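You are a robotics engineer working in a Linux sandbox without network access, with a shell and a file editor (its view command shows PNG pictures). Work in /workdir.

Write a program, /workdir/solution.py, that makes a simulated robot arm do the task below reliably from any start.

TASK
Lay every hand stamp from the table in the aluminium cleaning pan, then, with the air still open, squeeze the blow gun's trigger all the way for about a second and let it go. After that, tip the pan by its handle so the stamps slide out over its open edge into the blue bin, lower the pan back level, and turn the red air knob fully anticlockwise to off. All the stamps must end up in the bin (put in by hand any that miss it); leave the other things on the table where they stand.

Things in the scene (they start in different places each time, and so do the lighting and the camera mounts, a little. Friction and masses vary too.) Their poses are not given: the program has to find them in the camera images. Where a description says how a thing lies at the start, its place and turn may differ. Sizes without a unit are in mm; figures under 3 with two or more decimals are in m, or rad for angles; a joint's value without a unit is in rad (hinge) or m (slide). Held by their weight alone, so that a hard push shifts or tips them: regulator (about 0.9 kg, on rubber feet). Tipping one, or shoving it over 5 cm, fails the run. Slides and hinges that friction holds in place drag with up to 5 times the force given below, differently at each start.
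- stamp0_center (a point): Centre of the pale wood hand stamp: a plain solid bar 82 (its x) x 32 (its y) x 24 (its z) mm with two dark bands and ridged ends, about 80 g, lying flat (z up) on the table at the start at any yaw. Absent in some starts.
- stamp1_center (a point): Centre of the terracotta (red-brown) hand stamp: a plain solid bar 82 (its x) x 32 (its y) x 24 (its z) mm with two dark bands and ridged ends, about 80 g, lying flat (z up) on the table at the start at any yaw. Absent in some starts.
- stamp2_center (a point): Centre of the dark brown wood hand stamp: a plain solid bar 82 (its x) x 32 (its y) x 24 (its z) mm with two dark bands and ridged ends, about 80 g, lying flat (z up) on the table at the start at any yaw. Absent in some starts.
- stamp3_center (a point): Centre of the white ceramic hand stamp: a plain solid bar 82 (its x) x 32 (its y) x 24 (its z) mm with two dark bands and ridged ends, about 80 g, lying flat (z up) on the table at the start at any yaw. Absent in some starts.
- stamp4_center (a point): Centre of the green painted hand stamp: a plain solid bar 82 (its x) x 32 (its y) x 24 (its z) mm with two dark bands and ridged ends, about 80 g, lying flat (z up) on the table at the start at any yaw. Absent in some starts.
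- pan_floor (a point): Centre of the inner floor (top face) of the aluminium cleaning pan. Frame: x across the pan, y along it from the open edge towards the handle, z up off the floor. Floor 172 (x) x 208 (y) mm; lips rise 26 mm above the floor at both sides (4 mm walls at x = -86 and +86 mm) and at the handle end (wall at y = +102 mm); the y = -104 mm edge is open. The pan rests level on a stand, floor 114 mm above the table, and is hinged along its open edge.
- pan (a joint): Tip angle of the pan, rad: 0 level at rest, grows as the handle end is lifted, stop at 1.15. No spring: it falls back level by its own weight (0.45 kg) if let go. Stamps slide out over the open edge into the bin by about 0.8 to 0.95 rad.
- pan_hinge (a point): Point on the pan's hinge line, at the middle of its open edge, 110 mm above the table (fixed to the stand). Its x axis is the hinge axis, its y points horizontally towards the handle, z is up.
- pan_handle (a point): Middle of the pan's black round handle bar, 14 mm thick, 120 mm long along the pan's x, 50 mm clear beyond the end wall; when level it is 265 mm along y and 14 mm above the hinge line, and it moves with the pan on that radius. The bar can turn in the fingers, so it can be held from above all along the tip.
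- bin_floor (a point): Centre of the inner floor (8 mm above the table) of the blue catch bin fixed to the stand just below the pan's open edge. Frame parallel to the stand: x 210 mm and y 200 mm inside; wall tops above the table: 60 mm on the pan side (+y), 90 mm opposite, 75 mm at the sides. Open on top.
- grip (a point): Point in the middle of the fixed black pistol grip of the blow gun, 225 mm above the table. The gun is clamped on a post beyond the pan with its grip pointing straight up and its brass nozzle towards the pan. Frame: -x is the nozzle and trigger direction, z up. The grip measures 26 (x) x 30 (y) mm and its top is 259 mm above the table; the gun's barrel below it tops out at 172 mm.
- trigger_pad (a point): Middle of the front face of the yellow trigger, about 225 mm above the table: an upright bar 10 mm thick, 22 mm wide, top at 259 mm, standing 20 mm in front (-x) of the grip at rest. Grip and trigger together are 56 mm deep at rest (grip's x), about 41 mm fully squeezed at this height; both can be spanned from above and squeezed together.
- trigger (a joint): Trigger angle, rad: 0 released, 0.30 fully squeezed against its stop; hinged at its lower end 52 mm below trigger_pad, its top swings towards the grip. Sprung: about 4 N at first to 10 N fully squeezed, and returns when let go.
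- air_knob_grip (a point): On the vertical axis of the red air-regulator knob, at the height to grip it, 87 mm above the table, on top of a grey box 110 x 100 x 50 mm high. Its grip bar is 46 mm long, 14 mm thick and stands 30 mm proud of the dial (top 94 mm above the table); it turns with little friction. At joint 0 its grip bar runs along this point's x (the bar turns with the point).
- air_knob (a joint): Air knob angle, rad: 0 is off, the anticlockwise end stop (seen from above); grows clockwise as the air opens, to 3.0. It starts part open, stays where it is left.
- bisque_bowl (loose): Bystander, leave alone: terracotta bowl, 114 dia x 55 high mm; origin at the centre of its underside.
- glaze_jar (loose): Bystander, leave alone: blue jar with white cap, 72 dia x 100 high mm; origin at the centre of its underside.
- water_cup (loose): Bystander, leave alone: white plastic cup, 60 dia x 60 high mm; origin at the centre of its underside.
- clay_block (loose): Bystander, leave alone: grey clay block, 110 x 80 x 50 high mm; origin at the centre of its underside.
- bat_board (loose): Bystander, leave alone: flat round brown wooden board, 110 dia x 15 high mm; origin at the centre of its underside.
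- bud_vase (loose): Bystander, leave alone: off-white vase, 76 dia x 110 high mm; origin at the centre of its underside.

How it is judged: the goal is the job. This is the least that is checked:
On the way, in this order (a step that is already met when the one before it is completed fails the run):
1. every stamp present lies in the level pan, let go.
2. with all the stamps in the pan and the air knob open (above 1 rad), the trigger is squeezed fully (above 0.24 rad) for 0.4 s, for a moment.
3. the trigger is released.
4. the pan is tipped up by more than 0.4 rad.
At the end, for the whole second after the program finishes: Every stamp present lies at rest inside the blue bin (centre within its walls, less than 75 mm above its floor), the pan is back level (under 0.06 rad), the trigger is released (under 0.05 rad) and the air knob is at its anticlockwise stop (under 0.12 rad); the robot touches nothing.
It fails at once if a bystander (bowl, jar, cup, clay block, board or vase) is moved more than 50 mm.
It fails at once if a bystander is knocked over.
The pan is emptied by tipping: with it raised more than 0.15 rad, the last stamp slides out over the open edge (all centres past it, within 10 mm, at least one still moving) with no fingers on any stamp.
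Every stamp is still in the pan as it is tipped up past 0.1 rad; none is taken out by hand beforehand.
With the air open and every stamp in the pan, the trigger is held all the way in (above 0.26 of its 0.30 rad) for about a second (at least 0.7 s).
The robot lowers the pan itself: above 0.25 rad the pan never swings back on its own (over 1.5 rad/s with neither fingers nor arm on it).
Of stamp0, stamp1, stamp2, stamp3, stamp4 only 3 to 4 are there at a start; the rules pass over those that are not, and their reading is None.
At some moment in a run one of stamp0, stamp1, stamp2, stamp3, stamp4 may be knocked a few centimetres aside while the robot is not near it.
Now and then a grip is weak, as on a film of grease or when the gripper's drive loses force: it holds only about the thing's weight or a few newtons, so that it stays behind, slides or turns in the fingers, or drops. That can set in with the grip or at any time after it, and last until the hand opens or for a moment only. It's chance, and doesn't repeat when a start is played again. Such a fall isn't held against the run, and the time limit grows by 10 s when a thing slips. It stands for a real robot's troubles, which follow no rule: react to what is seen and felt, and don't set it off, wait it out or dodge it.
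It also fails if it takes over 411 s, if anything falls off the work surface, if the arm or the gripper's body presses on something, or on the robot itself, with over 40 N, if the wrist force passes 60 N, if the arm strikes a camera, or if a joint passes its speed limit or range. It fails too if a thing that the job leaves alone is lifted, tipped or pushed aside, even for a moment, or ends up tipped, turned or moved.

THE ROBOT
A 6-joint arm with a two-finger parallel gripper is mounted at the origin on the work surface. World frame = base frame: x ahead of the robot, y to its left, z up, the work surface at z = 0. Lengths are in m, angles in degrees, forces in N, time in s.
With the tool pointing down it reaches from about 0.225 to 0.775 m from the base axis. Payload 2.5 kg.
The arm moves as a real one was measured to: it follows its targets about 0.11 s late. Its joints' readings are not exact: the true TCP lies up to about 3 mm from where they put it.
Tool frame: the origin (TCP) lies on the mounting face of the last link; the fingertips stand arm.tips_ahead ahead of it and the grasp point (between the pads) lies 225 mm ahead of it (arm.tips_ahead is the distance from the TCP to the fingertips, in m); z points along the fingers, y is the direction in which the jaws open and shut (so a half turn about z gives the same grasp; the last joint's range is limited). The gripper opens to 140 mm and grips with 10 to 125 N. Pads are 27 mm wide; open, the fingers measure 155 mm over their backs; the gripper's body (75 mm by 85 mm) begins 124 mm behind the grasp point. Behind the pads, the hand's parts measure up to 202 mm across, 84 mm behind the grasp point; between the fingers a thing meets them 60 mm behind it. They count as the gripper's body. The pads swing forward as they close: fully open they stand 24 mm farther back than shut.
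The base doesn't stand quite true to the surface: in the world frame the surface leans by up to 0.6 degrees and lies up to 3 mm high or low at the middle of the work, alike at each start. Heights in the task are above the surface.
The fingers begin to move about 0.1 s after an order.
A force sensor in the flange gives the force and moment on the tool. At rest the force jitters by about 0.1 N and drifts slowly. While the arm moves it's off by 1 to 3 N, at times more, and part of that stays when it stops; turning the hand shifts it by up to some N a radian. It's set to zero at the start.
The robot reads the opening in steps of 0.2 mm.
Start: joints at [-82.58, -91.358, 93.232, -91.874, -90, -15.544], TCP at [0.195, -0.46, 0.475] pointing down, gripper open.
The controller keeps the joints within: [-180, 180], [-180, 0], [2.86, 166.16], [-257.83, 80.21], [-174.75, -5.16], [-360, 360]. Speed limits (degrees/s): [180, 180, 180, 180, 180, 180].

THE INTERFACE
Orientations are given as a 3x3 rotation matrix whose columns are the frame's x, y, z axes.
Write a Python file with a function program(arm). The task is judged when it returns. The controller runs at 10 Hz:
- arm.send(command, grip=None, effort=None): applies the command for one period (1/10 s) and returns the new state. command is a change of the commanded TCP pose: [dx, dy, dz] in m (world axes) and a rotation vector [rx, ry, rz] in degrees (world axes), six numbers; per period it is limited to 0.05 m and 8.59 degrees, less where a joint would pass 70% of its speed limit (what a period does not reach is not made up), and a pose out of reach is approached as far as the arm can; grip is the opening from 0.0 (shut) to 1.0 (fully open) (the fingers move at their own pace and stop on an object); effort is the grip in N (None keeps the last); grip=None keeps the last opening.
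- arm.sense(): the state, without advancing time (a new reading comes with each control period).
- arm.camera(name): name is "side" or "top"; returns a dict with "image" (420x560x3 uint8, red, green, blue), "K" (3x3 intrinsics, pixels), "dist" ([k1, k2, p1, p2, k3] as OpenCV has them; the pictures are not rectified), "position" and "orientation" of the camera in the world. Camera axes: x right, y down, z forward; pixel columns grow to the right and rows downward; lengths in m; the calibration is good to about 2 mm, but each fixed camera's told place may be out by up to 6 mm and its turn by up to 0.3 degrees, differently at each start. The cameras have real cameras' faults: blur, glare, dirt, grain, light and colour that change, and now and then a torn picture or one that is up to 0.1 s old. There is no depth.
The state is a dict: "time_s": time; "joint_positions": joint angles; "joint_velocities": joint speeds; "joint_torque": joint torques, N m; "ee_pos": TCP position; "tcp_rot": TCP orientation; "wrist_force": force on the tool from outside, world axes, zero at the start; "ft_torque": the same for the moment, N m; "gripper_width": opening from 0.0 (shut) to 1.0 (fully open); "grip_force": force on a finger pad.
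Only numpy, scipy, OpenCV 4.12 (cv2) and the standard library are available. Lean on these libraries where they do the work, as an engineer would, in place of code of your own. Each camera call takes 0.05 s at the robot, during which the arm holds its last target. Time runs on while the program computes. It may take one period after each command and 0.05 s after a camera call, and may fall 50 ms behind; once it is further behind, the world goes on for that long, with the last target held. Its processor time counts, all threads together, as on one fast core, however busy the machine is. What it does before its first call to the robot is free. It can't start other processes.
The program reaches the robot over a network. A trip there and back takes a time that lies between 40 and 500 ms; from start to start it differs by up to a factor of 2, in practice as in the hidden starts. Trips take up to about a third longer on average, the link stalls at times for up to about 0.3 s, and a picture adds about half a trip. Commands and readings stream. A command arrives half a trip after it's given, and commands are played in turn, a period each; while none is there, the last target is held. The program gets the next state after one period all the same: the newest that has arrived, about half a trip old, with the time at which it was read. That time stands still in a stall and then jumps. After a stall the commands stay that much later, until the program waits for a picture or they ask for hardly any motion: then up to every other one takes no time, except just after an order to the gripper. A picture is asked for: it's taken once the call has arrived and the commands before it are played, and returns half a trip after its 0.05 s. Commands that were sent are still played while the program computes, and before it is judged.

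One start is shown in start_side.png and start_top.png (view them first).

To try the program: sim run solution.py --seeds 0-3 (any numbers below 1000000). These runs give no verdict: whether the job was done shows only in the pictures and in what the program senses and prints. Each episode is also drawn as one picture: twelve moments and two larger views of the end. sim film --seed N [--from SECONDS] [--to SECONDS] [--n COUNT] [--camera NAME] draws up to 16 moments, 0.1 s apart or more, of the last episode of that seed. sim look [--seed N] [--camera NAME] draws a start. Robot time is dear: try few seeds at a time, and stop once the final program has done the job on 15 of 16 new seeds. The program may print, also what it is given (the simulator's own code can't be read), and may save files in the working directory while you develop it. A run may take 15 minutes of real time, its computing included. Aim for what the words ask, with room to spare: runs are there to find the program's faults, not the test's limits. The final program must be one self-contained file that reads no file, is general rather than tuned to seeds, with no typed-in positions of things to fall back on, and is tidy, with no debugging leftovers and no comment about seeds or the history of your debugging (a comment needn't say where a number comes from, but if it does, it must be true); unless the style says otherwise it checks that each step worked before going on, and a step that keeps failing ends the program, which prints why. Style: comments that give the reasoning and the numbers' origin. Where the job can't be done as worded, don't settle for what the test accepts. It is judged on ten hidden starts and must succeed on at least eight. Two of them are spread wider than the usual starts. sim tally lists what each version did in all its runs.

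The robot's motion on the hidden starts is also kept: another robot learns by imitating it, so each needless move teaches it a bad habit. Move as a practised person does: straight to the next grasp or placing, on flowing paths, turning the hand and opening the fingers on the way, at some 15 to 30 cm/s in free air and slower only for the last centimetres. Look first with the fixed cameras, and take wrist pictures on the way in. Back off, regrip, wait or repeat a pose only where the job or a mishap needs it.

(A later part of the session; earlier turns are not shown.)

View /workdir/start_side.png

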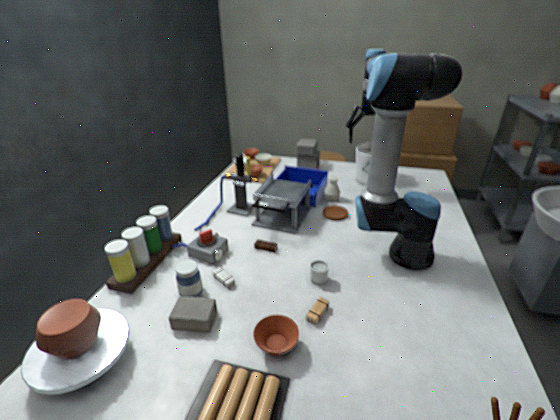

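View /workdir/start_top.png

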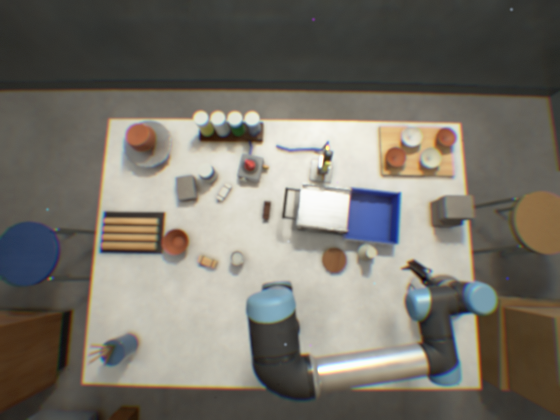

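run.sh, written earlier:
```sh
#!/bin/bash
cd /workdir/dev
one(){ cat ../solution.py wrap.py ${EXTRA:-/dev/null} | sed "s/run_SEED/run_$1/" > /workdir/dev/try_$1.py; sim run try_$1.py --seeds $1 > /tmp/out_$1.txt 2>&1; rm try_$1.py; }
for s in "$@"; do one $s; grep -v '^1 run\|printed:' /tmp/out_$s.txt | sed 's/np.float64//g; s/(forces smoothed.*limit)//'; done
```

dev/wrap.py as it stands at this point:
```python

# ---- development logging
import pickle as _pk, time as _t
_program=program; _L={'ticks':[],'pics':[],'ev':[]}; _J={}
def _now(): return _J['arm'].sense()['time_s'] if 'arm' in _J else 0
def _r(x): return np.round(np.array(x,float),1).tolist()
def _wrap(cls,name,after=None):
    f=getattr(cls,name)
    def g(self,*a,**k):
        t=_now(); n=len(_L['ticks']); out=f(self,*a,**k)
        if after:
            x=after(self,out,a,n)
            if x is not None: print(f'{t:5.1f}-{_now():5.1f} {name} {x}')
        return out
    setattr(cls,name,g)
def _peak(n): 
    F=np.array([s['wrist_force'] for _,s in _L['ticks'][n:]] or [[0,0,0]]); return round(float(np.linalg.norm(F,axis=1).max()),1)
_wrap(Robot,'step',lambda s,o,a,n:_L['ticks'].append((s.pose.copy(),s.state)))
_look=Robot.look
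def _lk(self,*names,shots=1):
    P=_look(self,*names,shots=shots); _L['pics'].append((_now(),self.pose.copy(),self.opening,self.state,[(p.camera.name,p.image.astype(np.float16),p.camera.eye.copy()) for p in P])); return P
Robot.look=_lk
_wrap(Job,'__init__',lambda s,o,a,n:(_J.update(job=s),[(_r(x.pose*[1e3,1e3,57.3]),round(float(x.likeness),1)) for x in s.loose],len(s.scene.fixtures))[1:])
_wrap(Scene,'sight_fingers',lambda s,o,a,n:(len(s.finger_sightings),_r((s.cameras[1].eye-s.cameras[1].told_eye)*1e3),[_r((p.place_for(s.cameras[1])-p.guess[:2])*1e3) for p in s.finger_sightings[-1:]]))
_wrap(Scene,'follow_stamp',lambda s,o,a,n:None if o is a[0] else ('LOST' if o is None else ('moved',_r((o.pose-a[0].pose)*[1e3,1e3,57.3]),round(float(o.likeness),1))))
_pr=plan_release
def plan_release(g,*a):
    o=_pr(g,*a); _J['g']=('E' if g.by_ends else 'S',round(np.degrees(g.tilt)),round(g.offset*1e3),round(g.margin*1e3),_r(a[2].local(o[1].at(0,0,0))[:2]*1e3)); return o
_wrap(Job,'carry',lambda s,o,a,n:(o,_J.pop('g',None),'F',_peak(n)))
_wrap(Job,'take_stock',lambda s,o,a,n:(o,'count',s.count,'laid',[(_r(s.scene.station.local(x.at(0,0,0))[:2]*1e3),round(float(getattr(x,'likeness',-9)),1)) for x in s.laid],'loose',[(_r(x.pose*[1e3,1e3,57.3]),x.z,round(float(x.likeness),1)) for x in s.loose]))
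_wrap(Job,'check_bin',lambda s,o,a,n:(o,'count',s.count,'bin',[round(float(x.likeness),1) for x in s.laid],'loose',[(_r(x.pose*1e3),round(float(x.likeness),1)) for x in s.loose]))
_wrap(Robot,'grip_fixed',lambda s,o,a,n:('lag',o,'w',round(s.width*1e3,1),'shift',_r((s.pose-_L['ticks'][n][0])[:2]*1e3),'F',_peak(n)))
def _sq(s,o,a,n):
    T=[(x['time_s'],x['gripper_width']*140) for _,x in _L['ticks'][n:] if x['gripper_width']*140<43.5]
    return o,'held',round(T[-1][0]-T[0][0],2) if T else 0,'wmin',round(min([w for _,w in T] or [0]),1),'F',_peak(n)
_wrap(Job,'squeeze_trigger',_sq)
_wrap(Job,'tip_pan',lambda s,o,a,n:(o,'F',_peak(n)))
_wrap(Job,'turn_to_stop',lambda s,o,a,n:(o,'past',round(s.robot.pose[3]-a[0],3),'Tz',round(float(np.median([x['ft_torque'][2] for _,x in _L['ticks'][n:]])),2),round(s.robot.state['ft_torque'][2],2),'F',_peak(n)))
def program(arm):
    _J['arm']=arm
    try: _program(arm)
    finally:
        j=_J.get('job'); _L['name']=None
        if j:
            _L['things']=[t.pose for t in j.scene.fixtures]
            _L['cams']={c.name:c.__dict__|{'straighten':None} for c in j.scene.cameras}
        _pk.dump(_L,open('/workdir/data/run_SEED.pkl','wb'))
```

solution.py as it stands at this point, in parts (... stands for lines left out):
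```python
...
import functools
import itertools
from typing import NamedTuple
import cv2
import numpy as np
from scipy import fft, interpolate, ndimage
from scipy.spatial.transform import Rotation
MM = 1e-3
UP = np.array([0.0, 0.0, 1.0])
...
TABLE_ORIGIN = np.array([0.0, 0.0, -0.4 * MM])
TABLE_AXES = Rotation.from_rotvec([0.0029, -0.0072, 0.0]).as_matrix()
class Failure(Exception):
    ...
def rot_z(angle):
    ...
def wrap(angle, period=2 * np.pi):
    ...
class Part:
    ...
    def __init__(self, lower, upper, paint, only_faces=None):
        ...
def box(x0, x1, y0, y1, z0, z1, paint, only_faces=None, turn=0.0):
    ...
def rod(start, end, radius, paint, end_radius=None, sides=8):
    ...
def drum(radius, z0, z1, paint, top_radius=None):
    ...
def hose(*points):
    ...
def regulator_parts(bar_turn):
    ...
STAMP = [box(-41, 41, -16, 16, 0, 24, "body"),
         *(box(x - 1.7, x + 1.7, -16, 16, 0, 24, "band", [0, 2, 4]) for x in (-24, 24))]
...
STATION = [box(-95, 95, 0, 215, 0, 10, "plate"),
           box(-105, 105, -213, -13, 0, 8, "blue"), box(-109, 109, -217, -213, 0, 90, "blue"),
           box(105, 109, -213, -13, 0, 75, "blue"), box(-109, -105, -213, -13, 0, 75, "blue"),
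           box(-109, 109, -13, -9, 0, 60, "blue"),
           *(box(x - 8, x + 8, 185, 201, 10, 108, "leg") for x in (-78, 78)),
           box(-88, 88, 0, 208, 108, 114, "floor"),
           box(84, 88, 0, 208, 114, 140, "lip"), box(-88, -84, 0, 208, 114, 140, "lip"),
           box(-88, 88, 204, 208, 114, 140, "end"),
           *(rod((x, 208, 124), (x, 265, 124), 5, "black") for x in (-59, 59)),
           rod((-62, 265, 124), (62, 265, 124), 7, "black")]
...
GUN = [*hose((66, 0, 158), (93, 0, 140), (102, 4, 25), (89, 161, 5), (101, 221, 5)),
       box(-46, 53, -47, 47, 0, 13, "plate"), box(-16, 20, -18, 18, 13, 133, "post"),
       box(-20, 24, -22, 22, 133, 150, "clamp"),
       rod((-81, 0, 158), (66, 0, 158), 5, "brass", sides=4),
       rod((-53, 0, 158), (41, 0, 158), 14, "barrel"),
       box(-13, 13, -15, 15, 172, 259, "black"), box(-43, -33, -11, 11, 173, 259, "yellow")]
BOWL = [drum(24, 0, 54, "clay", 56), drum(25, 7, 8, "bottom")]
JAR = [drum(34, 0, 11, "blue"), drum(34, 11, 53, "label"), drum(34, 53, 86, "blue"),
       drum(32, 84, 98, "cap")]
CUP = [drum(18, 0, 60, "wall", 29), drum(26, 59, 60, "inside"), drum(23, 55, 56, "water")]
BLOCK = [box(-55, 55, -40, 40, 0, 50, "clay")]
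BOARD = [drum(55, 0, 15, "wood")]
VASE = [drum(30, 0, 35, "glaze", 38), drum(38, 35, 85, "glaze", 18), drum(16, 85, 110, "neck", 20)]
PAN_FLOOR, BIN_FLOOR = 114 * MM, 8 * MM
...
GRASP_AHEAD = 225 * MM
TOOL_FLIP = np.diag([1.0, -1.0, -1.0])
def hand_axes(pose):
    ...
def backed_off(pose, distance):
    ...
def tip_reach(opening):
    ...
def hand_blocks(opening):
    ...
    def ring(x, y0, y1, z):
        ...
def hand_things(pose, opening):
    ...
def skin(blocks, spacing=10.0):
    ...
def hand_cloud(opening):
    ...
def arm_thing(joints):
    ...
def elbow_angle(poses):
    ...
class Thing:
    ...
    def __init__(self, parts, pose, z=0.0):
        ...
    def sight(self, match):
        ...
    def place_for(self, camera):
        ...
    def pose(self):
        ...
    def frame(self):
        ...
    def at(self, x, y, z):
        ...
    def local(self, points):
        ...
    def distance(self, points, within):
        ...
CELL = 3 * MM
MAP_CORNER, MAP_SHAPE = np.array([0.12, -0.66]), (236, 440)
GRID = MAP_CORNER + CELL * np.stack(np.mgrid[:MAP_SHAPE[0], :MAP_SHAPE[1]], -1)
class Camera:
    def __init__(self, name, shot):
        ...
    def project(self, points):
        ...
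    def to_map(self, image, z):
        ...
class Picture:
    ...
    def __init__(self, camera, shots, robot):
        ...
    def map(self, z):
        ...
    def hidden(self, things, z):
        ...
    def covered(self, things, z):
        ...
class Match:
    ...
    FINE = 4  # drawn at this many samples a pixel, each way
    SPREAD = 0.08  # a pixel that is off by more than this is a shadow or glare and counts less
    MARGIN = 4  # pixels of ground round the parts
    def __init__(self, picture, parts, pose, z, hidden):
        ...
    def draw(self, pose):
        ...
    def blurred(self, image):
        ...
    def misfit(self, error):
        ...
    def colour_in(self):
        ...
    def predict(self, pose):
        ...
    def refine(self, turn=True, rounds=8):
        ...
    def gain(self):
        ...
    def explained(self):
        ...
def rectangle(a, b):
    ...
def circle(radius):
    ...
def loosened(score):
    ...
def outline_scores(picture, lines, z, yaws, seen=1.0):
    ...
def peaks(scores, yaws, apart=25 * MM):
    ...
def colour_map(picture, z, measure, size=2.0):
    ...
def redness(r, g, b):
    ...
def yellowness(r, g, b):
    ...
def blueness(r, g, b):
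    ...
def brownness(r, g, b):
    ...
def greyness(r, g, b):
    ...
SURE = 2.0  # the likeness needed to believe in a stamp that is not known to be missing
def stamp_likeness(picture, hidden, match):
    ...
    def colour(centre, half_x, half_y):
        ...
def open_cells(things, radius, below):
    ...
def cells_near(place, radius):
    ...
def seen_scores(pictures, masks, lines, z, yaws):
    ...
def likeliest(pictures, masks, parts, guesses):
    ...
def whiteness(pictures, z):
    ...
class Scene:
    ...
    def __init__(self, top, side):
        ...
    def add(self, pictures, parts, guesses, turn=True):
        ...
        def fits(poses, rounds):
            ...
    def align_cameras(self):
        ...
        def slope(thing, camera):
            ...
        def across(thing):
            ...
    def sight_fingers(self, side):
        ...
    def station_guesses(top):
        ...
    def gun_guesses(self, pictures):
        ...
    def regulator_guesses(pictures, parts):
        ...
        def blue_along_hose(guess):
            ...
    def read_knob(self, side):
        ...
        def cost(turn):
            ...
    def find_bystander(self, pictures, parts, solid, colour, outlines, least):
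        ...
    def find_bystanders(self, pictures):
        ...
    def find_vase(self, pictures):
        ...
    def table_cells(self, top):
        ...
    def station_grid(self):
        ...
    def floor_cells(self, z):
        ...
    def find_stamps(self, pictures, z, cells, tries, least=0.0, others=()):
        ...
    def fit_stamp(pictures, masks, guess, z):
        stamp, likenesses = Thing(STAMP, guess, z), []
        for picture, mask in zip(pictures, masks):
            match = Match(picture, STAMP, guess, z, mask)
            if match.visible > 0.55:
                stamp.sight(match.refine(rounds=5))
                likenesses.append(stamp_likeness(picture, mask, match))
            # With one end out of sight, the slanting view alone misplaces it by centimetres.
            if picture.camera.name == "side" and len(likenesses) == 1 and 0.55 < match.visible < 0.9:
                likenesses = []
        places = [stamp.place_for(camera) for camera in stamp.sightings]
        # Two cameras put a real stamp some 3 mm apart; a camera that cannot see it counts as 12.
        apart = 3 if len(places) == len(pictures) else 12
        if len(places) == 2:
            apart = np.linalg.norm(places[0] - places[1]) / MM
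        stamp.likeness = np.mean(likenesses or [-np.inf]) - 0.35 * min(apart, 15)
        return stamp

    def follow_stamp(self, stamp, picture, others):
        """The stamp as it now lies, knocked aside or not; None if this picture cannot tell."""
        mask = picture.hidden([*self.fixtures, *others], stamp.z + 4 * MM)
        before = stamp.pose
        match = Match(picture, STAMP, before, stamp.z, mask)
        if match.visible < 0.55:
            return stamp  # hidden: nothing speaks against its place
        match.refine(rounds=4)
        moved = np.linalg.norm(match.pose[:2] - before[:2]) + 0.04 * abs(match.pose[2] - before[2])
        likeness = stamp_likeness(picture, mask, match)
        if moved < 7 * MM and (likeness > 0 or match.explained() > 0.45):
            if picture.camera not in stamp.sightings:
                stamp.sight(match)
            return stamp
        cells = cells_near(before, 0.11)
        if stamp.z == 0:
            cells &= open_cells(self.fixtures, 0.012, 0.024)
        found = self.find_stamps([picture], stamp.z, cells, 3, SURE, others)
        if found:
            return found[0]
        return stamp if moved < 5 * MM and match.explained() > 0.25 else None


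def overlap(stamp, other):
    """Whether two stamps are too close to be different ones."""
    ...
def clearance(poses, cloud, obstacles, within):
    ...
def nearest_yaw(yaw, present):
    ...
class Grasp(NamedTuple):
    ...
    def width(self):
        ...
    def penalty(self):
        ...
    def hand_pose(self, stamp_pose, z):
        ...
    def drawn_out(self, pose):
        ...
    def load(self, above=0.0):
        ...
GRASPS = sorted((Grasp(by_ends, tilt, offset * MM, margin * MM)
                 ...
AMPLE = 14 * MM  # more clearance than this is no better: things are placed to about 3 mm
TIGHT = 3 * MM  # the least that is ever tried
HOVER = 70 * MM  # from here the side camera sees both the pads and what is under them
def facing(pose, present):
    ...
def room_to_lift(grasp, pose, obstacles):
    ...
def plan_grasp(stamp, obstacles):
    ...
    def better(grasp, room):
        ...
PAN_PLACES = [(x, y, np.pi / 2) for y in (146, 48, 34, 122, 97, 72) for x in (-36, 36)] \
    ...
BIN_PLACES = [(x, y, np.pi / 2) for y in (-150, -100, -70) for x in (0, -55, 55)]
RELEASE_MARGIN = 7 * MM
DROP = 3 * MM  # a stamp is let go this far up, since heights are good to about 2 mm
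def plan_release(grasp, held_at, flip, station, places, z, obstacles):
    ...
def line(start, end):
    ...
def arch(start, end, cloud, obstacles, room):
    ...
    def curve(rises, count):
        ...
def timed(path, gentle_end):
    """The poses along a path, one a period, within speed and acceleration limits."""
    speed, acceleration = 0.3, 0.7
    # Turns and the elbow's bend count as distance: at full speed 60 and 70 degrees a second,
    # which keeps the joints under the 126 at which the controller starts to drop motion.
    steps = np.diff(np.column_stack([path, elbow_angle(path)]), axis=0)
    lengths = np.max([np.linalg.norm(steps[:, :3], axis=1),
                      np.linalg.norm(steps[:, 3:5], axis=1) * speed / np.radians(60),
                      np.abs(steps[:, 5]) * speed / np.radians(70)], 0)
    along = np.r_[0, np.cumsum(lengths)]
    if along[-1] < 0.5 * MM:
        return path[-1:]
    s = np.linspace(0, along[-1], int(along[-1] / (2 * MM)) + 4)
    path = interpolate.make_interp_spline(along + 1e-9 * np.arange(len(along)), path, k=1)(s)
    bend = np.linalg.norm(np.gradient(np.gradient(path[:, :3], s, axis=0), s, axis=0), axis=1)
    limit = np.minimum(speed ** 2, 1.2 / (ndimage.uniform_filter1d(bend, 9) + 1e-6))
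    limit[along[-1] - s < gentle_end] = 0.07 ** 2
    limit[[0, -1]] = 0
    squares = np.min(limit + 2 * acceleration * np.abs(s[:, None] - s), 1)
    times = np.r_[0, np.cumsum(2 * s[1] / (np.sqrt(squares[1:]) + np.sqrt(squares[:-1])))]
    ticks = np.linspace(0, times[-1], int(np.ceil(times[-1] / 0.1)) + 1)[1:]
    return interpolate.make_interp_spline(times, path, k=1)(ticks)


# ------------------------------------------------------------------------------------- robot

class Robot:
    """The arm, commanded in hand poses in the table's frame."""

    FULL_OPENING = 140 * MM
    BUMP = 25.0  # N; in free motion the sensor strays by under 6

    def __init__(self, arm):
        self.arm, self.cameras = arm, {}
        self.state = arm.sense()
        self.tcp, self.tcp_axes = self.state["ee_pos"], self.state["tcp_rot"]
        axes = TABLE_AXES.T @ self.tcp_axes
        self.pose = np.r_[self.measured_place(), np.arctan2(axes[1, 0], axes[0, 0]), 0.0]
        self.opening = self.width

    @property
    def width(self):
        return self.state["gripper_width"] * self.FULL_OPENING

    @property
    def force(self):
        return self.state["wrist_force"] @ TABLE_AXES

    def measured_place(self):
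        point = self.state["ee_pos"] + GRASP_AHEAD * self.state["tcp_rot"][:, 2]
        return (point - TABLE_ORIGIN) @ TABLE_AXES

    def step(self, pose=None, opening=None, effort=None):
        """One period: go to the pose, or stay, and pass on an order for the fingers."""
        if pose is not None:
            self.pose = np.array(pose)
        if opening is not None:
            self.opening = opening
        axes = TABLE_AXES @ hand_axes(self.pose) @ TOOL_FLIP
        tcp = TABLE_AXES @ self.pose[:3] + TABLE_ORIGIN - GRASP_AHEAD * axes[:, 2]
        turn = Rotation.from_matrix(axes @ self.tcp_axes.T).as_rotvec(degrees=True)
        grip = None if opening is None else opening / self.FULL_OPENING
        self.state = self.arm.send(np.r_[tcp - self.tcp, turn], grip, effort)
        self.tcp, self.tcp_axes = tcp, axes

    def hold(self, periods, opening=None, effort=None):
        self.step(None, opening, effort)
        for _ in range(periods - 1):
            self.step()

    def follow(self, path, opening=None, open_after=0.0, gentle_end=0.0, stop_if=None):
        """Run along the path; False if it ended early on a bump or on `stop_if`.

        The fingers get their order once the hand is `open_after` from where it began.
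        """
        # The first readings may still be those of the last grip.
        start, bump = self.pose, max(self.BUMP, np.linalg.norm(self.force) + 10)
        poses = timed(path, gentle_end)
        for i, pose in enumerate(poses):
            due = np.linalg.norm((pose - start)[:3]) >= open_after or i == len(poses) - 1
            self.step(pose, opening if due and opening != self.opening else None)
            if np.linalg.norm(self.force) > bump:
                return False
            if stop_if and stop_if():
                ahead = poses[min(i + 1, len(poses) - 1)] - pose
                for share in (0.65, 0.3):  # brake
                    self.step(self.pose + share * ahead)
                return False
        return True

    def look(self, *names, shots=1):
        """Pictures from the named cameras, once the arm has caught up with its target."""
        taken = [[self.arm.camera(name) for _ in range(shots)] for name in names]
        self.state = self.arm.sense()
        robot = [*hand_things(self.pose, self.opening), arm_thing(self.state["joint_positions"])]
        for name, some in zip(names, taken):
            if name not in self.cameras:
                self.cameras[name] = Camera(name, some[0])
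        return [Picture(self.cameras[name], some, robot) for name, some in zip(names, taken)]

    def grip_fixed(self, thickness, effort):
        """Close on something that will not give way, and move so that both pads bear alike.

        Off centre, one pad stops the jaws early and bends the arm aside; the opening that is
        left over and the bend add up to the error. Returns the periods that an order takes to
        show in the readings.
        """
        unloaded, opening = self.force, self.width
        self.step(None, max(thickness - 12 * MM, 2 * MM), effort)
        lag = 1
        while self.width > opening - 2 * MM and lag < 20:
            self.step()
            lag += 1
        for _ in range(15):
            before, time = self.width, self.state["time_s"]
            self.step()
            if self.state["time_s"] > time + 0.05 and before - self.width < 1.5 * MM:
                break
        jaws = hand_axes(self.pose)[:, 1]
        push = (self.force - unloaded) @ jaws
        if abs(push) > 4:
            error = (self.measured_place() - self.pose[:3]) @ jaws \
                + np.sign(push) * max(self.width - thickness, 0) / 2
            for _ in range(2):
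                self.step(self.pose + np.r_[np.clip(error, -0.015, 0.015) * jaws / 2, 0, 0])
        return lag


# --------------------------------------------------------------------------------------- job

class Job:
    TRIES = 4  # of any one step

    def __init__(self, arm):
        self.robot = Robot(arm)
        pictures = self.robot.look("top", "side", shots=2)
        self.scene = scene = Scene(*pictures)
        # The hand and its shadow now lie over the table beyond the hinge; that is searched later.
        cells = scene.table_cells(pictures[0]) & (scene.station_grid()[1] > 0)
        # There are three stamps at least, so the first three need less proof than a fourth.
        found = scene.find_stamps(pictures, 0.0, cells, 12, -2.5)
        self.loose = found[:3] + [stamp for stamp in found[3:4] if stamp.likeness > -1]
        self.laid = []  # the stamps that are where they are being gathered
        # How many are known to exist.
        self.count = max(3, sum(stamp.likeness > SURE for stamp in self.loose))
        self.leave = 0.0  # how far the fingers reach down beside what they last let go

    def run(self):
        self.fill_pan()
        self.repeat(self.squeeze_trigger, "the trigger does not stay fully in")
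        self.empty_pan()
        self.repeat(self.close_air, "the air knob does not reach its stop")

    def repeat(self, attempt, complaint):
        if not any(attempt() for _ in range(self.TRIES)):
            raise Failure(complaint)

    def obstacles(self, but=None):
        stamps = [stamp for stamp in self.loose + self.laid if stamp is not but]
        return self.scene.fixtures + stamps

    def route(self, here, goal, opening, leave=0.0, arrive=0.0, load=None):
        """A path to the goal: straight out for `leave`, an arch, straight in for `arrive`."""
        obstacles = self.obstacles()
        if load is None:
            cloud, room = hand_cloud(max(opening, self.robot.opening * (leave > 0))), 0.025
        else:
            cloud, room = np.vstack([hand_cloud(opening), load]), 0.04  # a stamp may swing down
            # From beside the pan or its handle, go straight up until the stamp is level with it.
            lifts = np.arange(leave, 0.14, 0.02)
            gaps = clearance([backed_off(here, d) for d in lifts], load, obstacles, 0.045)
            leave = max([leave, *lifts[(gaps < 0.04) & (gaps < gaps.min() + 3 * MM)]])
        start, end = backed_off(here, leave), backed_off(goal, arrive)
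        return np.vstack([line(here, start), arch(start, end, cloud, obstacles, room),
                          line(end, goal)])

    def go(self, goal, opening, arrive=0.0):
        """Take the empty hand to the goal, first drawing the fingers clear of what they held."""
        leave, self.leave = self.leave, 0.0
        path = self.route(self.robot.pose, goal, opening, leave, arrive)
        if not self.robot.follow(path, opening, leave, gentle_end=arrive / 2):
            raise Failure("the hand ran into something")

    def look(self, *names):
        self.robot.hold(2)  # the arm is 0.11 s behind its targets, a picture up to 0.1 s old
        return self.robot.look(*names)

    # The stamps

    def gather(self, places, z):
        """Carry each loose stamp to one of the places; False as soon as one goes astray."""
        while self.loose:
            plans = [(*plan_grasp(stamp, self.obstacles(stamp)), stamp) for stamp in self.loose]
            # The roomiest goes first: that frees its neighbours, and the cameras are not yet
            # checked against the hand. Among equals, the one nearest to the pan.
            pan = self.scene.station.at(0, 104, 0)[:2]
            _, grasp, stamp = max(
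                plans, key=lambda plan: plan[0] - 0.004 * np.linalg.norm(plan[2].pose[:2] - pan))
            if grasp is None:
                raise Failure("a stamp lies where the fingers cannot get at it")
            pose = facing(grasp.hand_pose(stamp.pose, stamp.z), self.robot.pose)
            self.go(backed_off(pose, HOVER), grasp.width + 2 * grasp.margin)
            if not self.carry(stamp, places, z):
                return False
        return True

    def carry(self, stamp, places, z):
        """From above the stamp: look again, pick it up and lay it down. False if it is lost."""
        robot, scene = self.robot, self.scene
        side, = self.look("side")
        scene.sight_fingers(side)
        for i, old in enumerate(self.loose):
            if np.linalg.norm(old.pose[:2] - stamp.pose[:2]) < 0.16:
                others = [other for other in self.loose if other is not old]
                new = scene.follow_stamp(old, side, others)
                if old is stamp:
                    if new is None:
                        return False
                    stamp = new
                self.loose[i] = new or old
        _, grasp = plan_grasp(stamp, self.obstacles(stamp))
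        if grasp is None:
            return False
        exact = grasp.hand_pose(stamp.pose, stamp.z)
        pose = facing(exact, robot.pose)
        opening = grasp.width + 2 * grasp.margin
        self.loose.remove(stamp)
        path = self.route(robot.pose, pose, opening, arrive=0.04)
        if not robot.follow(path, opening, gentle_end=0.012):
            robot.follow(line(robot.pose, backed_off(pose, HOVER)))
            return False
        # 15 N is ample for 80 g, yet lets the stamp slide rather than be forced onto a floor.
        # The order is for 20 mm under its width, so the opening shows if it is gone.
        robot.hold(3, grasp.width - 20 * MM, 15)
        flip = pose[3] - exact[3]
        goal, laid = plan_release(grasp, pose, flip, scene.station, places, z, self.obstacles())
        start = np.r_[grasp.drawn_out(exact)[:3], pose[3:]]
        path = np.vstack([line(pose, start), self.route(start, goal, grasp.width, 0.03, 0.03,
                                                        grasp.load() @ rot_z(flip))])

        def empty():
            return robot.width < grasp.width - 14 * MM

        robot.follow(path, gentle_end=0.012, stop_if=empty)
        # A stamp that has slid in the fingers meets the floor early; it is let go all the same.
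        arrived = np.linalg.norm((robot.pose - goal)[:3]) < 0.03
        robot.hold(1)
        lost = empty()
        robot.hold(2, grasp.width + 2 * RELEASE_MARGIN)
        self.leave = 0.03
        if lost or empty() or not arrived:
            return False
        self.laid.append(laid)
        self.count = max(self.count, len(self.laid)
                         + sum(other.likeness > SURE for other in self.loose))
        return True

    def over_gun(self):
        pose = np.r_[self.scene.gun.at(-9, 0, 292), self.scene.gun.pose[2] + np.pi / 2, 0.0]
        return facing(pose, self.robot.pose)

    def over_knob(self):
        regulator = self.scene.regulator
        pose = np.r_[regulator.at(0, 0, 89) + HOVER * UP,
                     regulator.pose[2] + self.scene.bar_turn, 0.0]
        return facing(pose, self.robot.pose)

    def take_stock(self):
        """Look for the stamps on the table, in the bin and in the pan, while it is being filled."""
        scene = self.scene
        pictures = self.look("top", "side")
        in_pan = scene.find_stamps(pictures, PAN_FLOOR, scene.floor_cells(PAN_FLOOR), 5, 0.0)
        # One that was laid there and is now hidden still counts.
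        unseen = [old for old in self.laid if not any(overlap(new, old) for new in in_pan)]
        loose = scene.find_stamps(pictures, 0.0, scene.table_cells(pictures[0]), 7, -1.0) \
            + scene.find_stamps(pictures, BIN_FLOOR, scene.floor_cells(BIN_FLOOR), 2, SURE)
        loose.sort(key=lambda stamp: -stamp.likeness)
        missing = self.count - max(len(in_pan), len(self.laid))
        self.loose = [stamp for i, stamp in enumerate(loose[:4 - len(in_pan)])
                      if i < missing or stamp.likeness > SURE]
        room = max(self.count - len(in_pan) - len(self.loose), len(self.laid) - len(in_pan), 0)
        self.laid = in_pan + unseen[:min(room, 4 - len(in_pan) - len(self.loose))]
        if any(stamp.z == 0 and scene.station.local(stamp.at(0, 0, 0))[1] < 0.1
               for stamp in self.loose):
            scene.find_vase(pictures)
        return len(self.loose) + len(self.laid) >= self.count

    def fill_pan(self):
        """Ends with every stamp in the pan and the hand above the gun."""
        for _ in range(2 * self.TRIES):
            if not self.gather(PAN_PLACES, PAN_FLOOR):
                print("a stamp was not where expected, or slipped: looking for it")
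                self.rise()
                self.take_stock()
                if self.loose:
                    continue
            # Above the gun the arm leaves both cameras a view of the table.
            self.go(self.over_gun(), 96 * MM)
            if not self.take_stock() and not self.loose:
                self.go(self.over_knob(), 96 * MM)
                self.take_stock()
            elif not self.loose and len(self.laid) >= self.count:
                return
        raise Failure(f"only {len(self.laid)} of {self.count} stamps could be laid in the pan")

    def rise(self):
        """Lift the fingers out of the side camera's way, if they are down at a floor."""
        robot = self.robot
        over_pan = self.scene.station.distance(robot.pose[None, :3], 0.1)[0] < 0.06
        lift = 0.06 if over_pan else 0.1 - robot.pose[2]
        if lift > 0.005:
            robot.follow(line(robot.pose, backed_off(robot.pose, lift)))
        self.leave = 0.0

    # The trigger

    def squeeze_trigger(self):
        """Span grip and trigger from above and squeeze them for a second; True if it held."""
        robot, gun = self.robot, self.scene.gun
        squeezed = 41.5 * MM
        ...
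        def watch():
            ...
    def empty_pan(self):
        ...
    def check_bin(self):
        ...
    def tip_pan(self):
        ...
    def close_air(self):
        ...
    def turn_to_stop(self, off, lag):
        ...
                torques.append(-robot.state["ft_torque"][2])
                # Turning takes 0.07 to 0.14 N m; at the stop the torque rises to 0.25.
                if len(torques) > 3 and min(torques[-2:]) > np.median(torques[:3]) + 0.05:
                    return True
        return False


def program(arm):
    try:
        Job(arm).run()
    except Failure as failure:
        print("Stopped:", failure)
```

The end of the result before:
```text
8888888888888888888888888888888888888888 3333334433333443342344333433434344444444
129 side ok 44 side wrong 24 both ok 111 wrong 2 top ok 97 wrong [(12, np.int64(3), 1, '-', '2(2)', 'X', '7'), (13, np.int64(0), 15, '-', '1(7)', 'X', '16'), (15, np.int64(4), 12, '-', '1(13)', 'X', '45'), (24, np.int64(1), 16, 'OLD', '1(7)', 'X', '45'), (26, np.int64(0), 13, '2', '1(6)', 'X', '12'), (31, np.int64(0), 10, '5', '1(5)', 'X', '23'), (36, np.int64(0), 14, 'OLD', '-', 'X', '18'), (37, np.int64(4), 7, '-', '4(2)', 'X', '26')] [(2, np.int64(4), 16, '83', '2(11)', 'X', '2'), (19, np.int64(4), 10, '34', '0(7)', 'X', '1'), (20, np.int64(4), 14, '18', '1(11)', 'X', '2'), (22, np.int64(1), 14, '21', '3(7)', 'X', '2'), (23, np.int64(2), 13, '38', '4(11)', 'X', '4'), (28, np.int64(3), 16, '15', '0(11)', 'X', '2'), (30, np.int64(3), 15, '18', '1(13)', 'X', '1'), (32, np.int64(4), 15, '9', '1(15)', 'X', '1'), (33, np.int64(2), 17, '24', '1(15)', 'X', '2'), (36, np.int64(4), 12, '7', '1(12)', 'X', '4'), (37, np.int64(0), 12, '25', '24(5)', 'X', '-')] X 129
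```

```bash
cd /workdir; python3 - <<'E'
s=open('solution.py').read()
def rep(a,b):
    global s
    assert s.count(a)==1,(s.count(a),a)
    s=s.replace(a,b)
rep('''            # With one end out of sight, the slanting view alone misplaces it by centimetres.
            if picture.camera.name == "side" and len(likenesses) == 1 and 0.55 < match.visible < 0.9:
                likenesses = []
''','')
rep('''        found = self.find_stamps([picture], stamp.z, cells, 3, SURE, others)
        if found:
            return found[0]
        return stamp if moved < 5 * MM and match.explained() > 0.25 else None
''','''        found = self.find_stamps([picture], stamp.z, cells, 3, SURE, others)
        if not found:
            return stamp if moved < 5 * MM and match.explained() > 0.25 else None
        # Close to another thing, the slanting view alone can misplace it by centimetres.
        spine = np.array([found[0].at(x, 0, 24) for x in (-25, 0, 25)])
        gap = min(thing.distance(spine, 0.1).min() for thing in [*self.fixtures, *others])
        return found[0] if picture.camera.name == "top" or gap > 50 * MM else None
''')
a=s.index("    def gather"); b=s.index("    def over_gun")
s=s[:a]+'''    def gather(self, places, z):
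        """Carry each loose stamp to one of the places; stop early if one goes astray."""
        robot, slips = self.robot, 0
        while self.loose:
            plans = [(*plan_grasp(stamp, self.obstacles(stamp)), stamp) for stamp in self.loose]
            # The roomiest goes first: that frees its neighbours, and the cameras are not yet
            # checked against the hand. Among equals, the one nearest to the pan.
            pan = self.scene.station.at(0, 104, 0)[:2]
            _, grasp, stamp = max(
                plans, key=lambda plan: plan[0] - 0.004 * np.linalg.norm(plan[2].pose[:2] - pan))
            if grasp is None:
                raise Failure("a stamp lies where the fingers cannot get at it")
            pose = facing(grasp.hand_pose(stamp.pose, stamp.z), robot.pose)
            self.go(backed_off(pose, HOVER), grasp.width + 2 * grasp.margin)
            stamp, grasp = self.confirm(stamp, grasp)
            if grasp is None:
                print("a stamp is not where it was: looking for it")
                return
            if self.carry(stamp, grasp, places, z):
                # While the fingers open, the top camera has a clear view of the other stamps.
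                if self.loose and None in self.follow_stamps(robot.look("top")[0], self.loose):
                    print("a stamp is not where it was: looking for it")
                    return
                continue
            print("a stamp slipped from the fingers")
            slips += 1
            if slips == self.TRIES or np.linalg.norm(robot.pose[:2] - stamp.pose[:2]) > 0.08:
                return
            self.loose.append(stamp)  # it was hardly lifted, so it is still about there

    def follow_stamps(self, picture, stamps):
        """Bring some loose stamps up to date. Returns them, with None for any that is gone."""
        now = []
        for old in list(stamps):
            others = [other for other in self.loose if other is not old]
            now.append(self.scene.follow_stamp(old, picture, others))
            self.loose[self.loose.index(old)] = now[-1] or old
        return now

    def confirm(self, stamp, grasp):
        """From above a stamp, see if it or a neighbour was knocked aside: (stamp, grasp)."""
        side, = self.look("side")
        self.scene.sight_fingers(side)
        before = [stamp] + [other for other in self.loose if other is not stamp
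                            and np.linalg.norm(other.pose[:2] - stamp.pose[:2]) < 0.16]
        now = self.follow_stamps(side, before)
        if now == before:
            return stamp, grasp
        return now[0], now[0] and plan_grasp(now[0], self.obstacles(now[0]))[1]

    def carry(self, stamp, grasp, places, z):
        """Pick the stamp up and lay it down; False if it is lost on the way."""
        robot = self.robot
        exact = grasp.hand_pose(stamp.pose, stamp.z)
        pose = facing(exact, robot.pose)
        opening = grasp.width + 2 * grasp.margin
        self.loose.remove(stamp)
        path = self.route(robot.pose, pose, opening, arrive=0.04)
        if not robot.follow(path, opening, gentle_end=0.012):
            robot.follow(line(robot.pose, backed_off(pose, HOVER)))
            return False
        # 15 N is ample for 80 g, yet lets the stamp slide rather than be forced onto a floor.
        # The order is for 20 mm under its width, so the opening shows if it is gone.
        robot.hold(3, grasp.width - 20 * MM, 15)
        flip = pose[3] - exact[3]
        goal, laid = plan_release(grasp, pose, flip, self.scene.station, places, z,
                                  self.obstacles())
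        start = np.r_[grasp.drawn_out(exact)[:3], pose[3:]]
        path = self.route(start, goal, grasp.width, 0.03, 0.03, grasp.load() @ rot_z(flip))

        def empty():
            return robot.width < grasp.width - 14 * MM

        robot.follow(np.vstack([line(pose, start), path]), gentle_end=0.012, stop_if=empty)
        # A stamp that has slid in the fingers meets the floor early; it is let go all the same.
        arrived = np.linalg.norm((robot.pose - goal)[:3]) < 0.03
        robot.hold(1)
        lost = empty()
        robot.hold(2, grasp.width + 2 * RELEASE_MARGIN)
        self.leave = 0.0 if lost and not arrived else 0.03
        if lost or empty() or not arrived:
            return False
        self.laid.append(laid)
        self.count = max(self.count, len(self.laid)
                         + sum(other.likeness > SURE for other in self.loose))
        return True

'''+s[b:]
a=s.index("    def fill_pan"); b=s.index("    # The trigger")
s=s[:a]+'''    def fill_pan(self):
        """Ends with every stamp in the pan and the hand above the gun."""
        for _ in range(2 * self.TRIES):
            self.gather(PAN_PLACES, PAN_FLOOR)
            # Above the gun the arm leaves both cameras a view of the table.
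            self.go(self.over_gun(), 96 * MM)
            all_seen = self.take_stock()
            if all_seen and not self.loose:
                return
            if not self.loose:  # the missing one may be under the arm
                self.go(self.over_knob(), 96 * MM)
                self.take_stock()
        raise Failure(f"only {len(self.laid)} of {self.count} stamps could be laid in the pan")

'''+s[b:]
open('solution.py','w').write(s)
E
cd dev; python3 - <<'E'
s=open('wrap.py').read()
s=s.replace("round(g.margin*1e3),","round(g.margin*1e3),g.slide,").replace("('LOST' if o is None else ('moved',","(('LOST',a[1].camera.name) if o is None else ('moved',a[1].camera.name,")
s=s.replace("def program(arm)","_wrap(Scene,'read_knob',lambda s,o,a,n:round(float(np.pi-s.bar_turn),2))\ndef program(arm)")
open('wrap.py','w').write(s)
E
./run.sh 6 1
```

```text
seed 6: stopped at 189.77 s: the program stopped with an error, or used up its computing time (189.77 s, 19.76 s of it while the program computed)
  peaks : {'wrist_N': 3.2, 'joint_speed': 0.7}
    Traceback (most recent call last):
      File "/workdir/dev/try_6.py", line 1654, in program
        _pk.dump(_L,open('/workdir/data/run_6.pkl','wb'))
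        ~~~~~~~~^^^^^^^^^^^^^^^^^^^^^^^^^^^^^^^^^^^^^^^^^
    OSError: [Errno 27] File too large
      2.6-  2.7 read_knob 1.99
      0.0-  2.9 __init__ ([([566.9, 345.5, 149.4], 14.2), ([532.2, -27.3, 91.0], 10.1), ([294.6, 369.0, 130.8], 9.6), ([564.5, 207.5, 108.8], 1.0)], 8)
      6.9-  6.9 sight_fingers (0, [-0.3, -0.9, 0.8], [])
      7.0- 11.0 carry (True, ('S', 0, 0, 16, 0.0, [-36.0, 146.0]), 'F', 3.4)
     14.7- 14.7 sight_fingers (1, [-2.7, -0.9, 0.1], [[0.7, -0.5]])
     14.7- 19.1 carry (True, ('S', 0, 0, 16, 0.0, [36.0, 146.0]), 'F', 5.8)
     21.9- 21.9 sight_fingers (2, [-1.8, -1.3, -2.1], [[0.7, -4.0]])
     21.9- 25.7 carry (True, ('S', 20, 0, 16, 0.0, [-36.0, 48.0]), 'F', 4.1)
     26.1- 26.2 follow_stamp ('moved', 'top', [20.7, 57.3, 3.2], 7.7)
     30.1- 30.1 sight_fingers (2, [-1.8, -1.3, -2.1], [[0.7, -4.0]])
     30.1- 32.0 carry (False, ('E', 50, 0, 16, 0.0, [36.0, 34.0]), 'F', 5.6)
    a stamp slipped from the fingers
     33.5- 33.5 sight_fingers (2, [-1.8, -1.3, -2.1], [[0.7, -4.0]])
     33.5- 35.3 carry (False, ('E', 50, 0, 16, 0.0, [36.0, 34.0]), 'F', 6.3)
    a stamp slipped from the fingers
     36.8- 36.8 sight_fingers (2, [-1.8, -1.3, -2.1], [[0.7, -4.0]])
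     36.8- 38.7 carry (False, ('E', 50, 0, 16, 0.0, [36.0, 34.0]), 'F', 6.3)
    a stamp slipped from the fingers
     40.2- 40.2 sight_fingers (2, [-1.8, -1.3, -2.1], [[0.7, -4.0]])
     40.2- 42.1 carry (False, ('E', 50, 0, 16, 0.0, [36.0, 34.0]), 'F', 6.5)
    a stamp slipped from the fingers
     45.2- 46.8 take_stock (np.True_, 'count', np.int64(4), 'laid', [([32.4, 146.4], 9.4), ([-38.5, 145.1], 5.6), ([-36.0, 48.0], -9.0)], 'loose', [([312.7, 429.1, 133.1], 0.0, 3.9)])
     50.6- 50.6 sight_fingers (2, [-1.8, -1.3, -2.1], [[0.7, -4.0]])
     50.6- 52.5 carry (False, ('E', 50, 0, 16, 0.0, [36.0, 34.0]), 'F', 5.7)
    a stamp slipped from the fingers
     54.0- 54.0 sight_fingers (2, [-1.8, -1.3, -2.1], [[0.7, -4.0]])
     54.0- 55.9 carry (False, ('E', 50, 0, 16, 0.0, [36.0, 34.0]), 'F', 5.7)
    a stamp slipped from the fingers
     57.3- 57.3 sight_fingers (2, [-1.8, -1.3, -2.1], [[0.7, -4.0]])
     57.3- 59.1 carry (False, ('E', 50, 0, 16, 0.0, [36.0, 34.0]), 'F', 5.8)
    a stamp slipped from the fingers
     60.6- 60.6 sight_fingers (2, [-1.8, -1.3, -2.1], [[0.7, -4.0]])
     60.6- 62.5 carry (False, ('E', 50, 0, 16, 0.0, [36.0, 34.0]), 'F', 5.7)
    a stamp slipped from the fingers
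     65.6- 67.1 take_stock (np.True_, 'count', np.int64(4), 'laid', [([31.9, 146.4], 9.2), ([-38.1, 144.5], 4.7), ([-36.0, 48.0], -9.0)], 'loose', [([313.0, 429.8, 132.1], 0.0, 4.1)])
     71.0- 71.0 sight_fingers (2, [-1.8, -1.3, -2.1], [[0.7, -4.0]])
     71.0- 72.8 carry (False, ('E', 50, 0, 16, 0.0, [36.0, 34.0]), 'F', 5.8)
    a stamp slipped from the fingers
     74.4- 74.4 sight_fingers (2, [-1.8, -1.3, -2.1], [[0.7, -4.0]])
     74.4- 76.2 carry (False, ('E', 50, 0, 16, 0.0, [36.0, 34.0]), 'F', 6.6)
    a stamp slipped from the fingers
     77.7- 77.7 sight_fingers (2, [-1.8, -1.3, -2.1], [[0.7, -4.0]])
     77.7- 79.7 carry (False, ('E', 50, 0, 16, 0.0, [36.0, 34.0]), 'F', 6.3)
    a stamp slipped from the fingers
     81.1- 81.1 sight_fingers (2, [-1.8, -1.3, -2.1], [[0.7, -4.0]])
     81.1- 82.9 carry (False, ('E', 50, 0, 16, 0.0, [36.0, 34.0]), 'F', 6.8)
    a stamp slipped from the fingers
     86.0- 87.4 take_stock (np.True_, 'count', np.int64(4), 'laid', [([32.5, 147.0], 8.6), ([-38.3, 144.8], 4.7), ([-36.0, 48.0], -9.0)], 'loose', [([312.7, 429.3, 132.0], 0.0, 3.9)])
     91.3- 91.3 sight_fingers (2, [-1.8, -1.3, -2.1], [[0.7, -4.0]])
     91.3- 93.3 carry (False, ('E', 50, 0, 16, 0.0, [36.0, 34.0]), 'F', 6.6)
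    a stamp slipped from the fingers
     94.7- 94.7 sight_fingers (2, [-1.8, -1.3, -2.1], [[0.7, -4.0]])
     94.7- 96.6 carry (False, ('E', 50, 0, 16, 0.0, [36.0, 34.0]), 'F', 7.0)
    a stamp slipped from the fingers
     98.0- 98.0 sight_fingers (2, [-1.8, -1.3, -2.1], [[0.7, -4.0]])
     98.0-100.0 carry (False, ('E', 50, 0, 16, 0.0, [36.0, 34.0]), 'F', 5.9)
    a stamp slipped from the fingers
    101.7-101.7 sight_fingers (2, [-1.8, -1.3, -2.1], [[0.7, -4.0]])
    101.7-103.5 carry (False, ('E', 50, 0, 16, 0.0, [36.0, 34.0]), 'F', 5.5)
    a stamp slipped from the fingers
    106.6-108.1 take_stock (np.True_, 'count', np.int64(4), 'laid', [([32.7, 146.8], 9.7), ([-38.2, 144.8], 4.7), ([-36.0, 48.0], -9.0)], 'loose', [([313.0, 429.4, 131.9], 0.0, 3.8)])
    112.0-112.0 sight_fingers (2, [-1.8, -1.3, -2.1], [[0.7, -4.0]])
    112.0-113.8 carry (False, ('E', 50, 0, 16, 0.0, [36.0, 34.0]), 'F', 5.9)
    a stamp slipped from the fingers
    115.3-115.3 sight_fingers (2, [-1.8, -1.3, -2.1], [[0.7, -4.0]])
    115.3-117.2 carry (False, ('E', 50, 0, 16, 0.0, [36.0, 34.0]), 'F', 6.4)
    a stamp slipped from the fingers
    118.8-118.8 sight_fingers (2, [-1.8, -1.3, -2.1], [[0.7, -4.0]])
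    118.8-120.6 carry (False, ('E', 50, 0, 16, 0.0, [36.0, 34.0]), 'F', 7.0)
    a stamp slipped from the fingers
    122.2-122.2 sight_fingers (2, [-1.8, -1.3, -2.1], [[0.7, -4.0]])
    122.2-124.0 carry (False, ('E', 50, 0, 16, 0.0, [36.0, 34.0]), 'F', 6.6)
    a stamp slipped from the fingers
    127.1-128.5 take_stock (np.True_, 'count', np.int64(4), 'laid', [([32.3, 147.0], 9.3), ([-38.2, 144.6], 4.1), ([-36.0, 48.0], -9.0)], 'loose', [([312.4, 428.8, 133.2], 0.0, 3.2)])
    132.4-132.4 sight_fingers (2, [-1.8, -1.3, -2.1], [[0.7, -4.0]])
    132.4-134.2 carry (False, ('E', 50, 0, 16, 0.0, [36.0, 34.0]), 'F', 5.8)
    a stamp slipped from the fingers
    135.8-135.8 sight_fingers (2, [-1.8, -1.3, -2.1], [[0.7, -4.0]])
    135.8-137.6 carry (False, ('E', 50, 0, 16, 0.0, [36.0, 34.0]), 'F', 6.4)
    a stamp slipped from the fingers
    139.2-139.2 sight_fingers (2, [-1.8, -1.3, -2.1], [[0.7, -4.0]])
    139.2-141.1 carry (False, ('E', 50, 0, 16, 0.0, [36.0, 34.0]), 'F', 6.4)
    a stamp slipped from the fingers
    142.6-142.6 sight_fingers (2, [-1.8, -1.3, -2.1], [[0.7, -4.0]])
    142.6-144.5 carry (False, ('E', 50, 0, 16, 0.0, [36.0, 34.0]), 'F', 6.2)
    a stamp slipped from the fingers
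    147.6-149.0 take_stock (np.True_, 'count', np.int64(4), 'laid', [([32.2, 147.2], 8.7), ([-38.2, 144.9], 4.0), ([-36.0, 48.0], -9.0)], 'loose', [([312.9, 429.1, 133.1], 0.0, 3.7)])
    152.9-152.9 sight_fingers (2, [-1.8, -1.3, -2.1], [[0.7, -4.0]])
    152.9-154.8 carry (False, ('E', 50, 0, 16, 0.0, [36.0, 34.0]), 'F', 5.6)
    a stamp slipped from the fingers
    156.3-156.3 sight_fingers (2, [-1.8, -1.3, -2.1], [[0.7, -4.0]])
    156.3-158.2 carry (False, ('E', 50, 0, 16, 0.0, [36.0, 34.0]), 'F', 6.0)
    a stamp slipped from the fingers
    159.7-159.7 sight_fingers (2, [-1.8, -1.3, -2.1], [[0.7, -4.0]])
    159.7-161.5 carry (False, ('E', 50, 0, 16, 0.0, [36.0, 34.0]), 'F', 5.5)
    a stamp slipped from the fingers
    163.1-163.1 sight_fingers (2, [-1.8, -1.3, -2.1], [[0.7, -4.0]])
    163.1-165.0 carry (False, ('E', 50, 0, 16, 0.0, [36.0, 34.0]), 'F', 6.2)
    a stamp slipped from the fingers
    168.1-169.4 take_stock (np.True_, 'count', np.int64(4), 'laid', [([32.1, 147.0], 8.7), ([-38.0, 144.4], 3.7), ([-36.0, 48.0], -9.0)], 'loose', [([312.3, 429.3, 133.1], 0.0, 3.8)])
    173.3-173.3 sight_fingers (2, [-1.8, -1.3, -2.1], [[0.7, -4.0]])
    173.3-175.3 carry (False, ('E', 50, 0, 16, 0.0, [36.0, 34.0]), 'F', 6.2)
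    a stamp slipped from the fingers
    176.6-176.6 sight_fingers (2, [-1.8, -1.3, -2.1], [[0.7, -4.0]])
    176.6-178.4 carry (False, ('E', 50, 0, 16, 0.0, [36.0, 34.0]), 'F', 6.1)
    a stamp slipped from the fingers
    179.9-179.9 sight_fingers (2, [-1.8, -1.3, -2.1], [[0.7, -4.0]])
    179.9-181.8 carry (False, ('E', 50, 0, 16, 0.0, [36.0, 34.0]), 'F', 6.2)
    a stamp slipped from the fingers
    183.3-183.3 sight_fingers (2, [-1.8, -1.3, -2.1], [[0.7, -4.0]])
    183.3-185.2 carry (False, ('E', 50, 0, 16, 0.0, [36.0, 34.0]), 'F', 5.9)
    a stamp slipped from the fingers
    188.2-189.7 take_stock (np.True_, 'count', np.int64(4), 'laid', [([32.4, 146.9], 9.4), ([-38.1, 144.8], 5.7), ([-36.0, 48.0], -9.0)], 'loose', [([312.6, 429.2, 132.4], 0.0, 3.7)])
    Stopped: only 3 of 4 stamps could be laid in the pan
seed 6 drawn, picture: /workdir/dev/pics/film_69_6.png
seed 1: ran (52.85 s, 2.52 s of it while the program computed)
  peaks : {'wrist_N': 27.87, 'joint_speed': 0.33}
      2.5-  2.5 read_knob 1.24
      0.0-  2.8 __init__ ([([491.1, 242.1, -0.5], 18.0), ([505.0, 9.3, 89.7], 15.0), ([432.0, 462.1, 52.7], 11.8)], 8)
      6.0-  6.0 sight_fingers (1, [-1.1, 0.5, -0.8], [[-0.3, 0.7]])
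      6.0-  9.5 carry (True, ('S', 0, 0, 16, 0.0, [-36.0, 146.0]), 'F', 4.0)
     12.8- 12.8 sight_fingers (2, [-1.3, 0.4, -0.9], [[0.2, 0.1]])
     12.8- 16.9 carry (True, ('S', 0, 0, 16, 0.0, [36.0, 146.0]), 'F', 7.5)
     21.0- 21.0 sight_fingers (3, [-0.9, -0.4, -1.1], [[-0.5, 0.6]])
     21.0- 26.2 carry (True, ('S', 0, 0, 16, 0.0, [-36.0, 48.0]), 'F', 6.3)
     27.8- 29.2 take_stock (True, 'count', 3, 'laid', [([32.8, 148.9], 10.4), ([-37.8, 144.8], 10.4), ([-36.0, 48.0], -9.0)], 'loose', [])
     29.9- 30.8 grip_fixed ('lag', 4, 'w', 41.0, 'shift', [0.7, 0.1], 'F', 13.3)
     29.2- 31.9 squeeze_trigger (True, 'held', 1.19, 'wmin', 40.8, 'F', 13.3)
     34.7- 35.5 grip_fixed ('lag', 4, 'w', 13.2, 'shift', [0.2, -1.5], 'F', 12.6)
     31.9- 41.3 tip_pan (True, 'F', 30.3)
     44.8- 44.8 sight_fingers (3, [-0.9, -0.4, -1.1], [[-0.5, 0.6]])
     43.8- 45.2 check_bin (True, 'count', 3, 'bin', [11.7, 7.1], 'loose', [])
     46.1- 46.7 grip_fixed ('lag', 4, 'w', 14.2, 'shift', [0.0, 0.0], 'F', 3.2)
     46.7- 49.8 turn_to_stop (True, 'past', (0.035), 'Tz', -0.07, (-0.14), 'F', 6.5)
     51.4- 51.5 read_knob 0.24
seed 1 drawn, picture: /workdir/dev/pics/film_70_1.png
```

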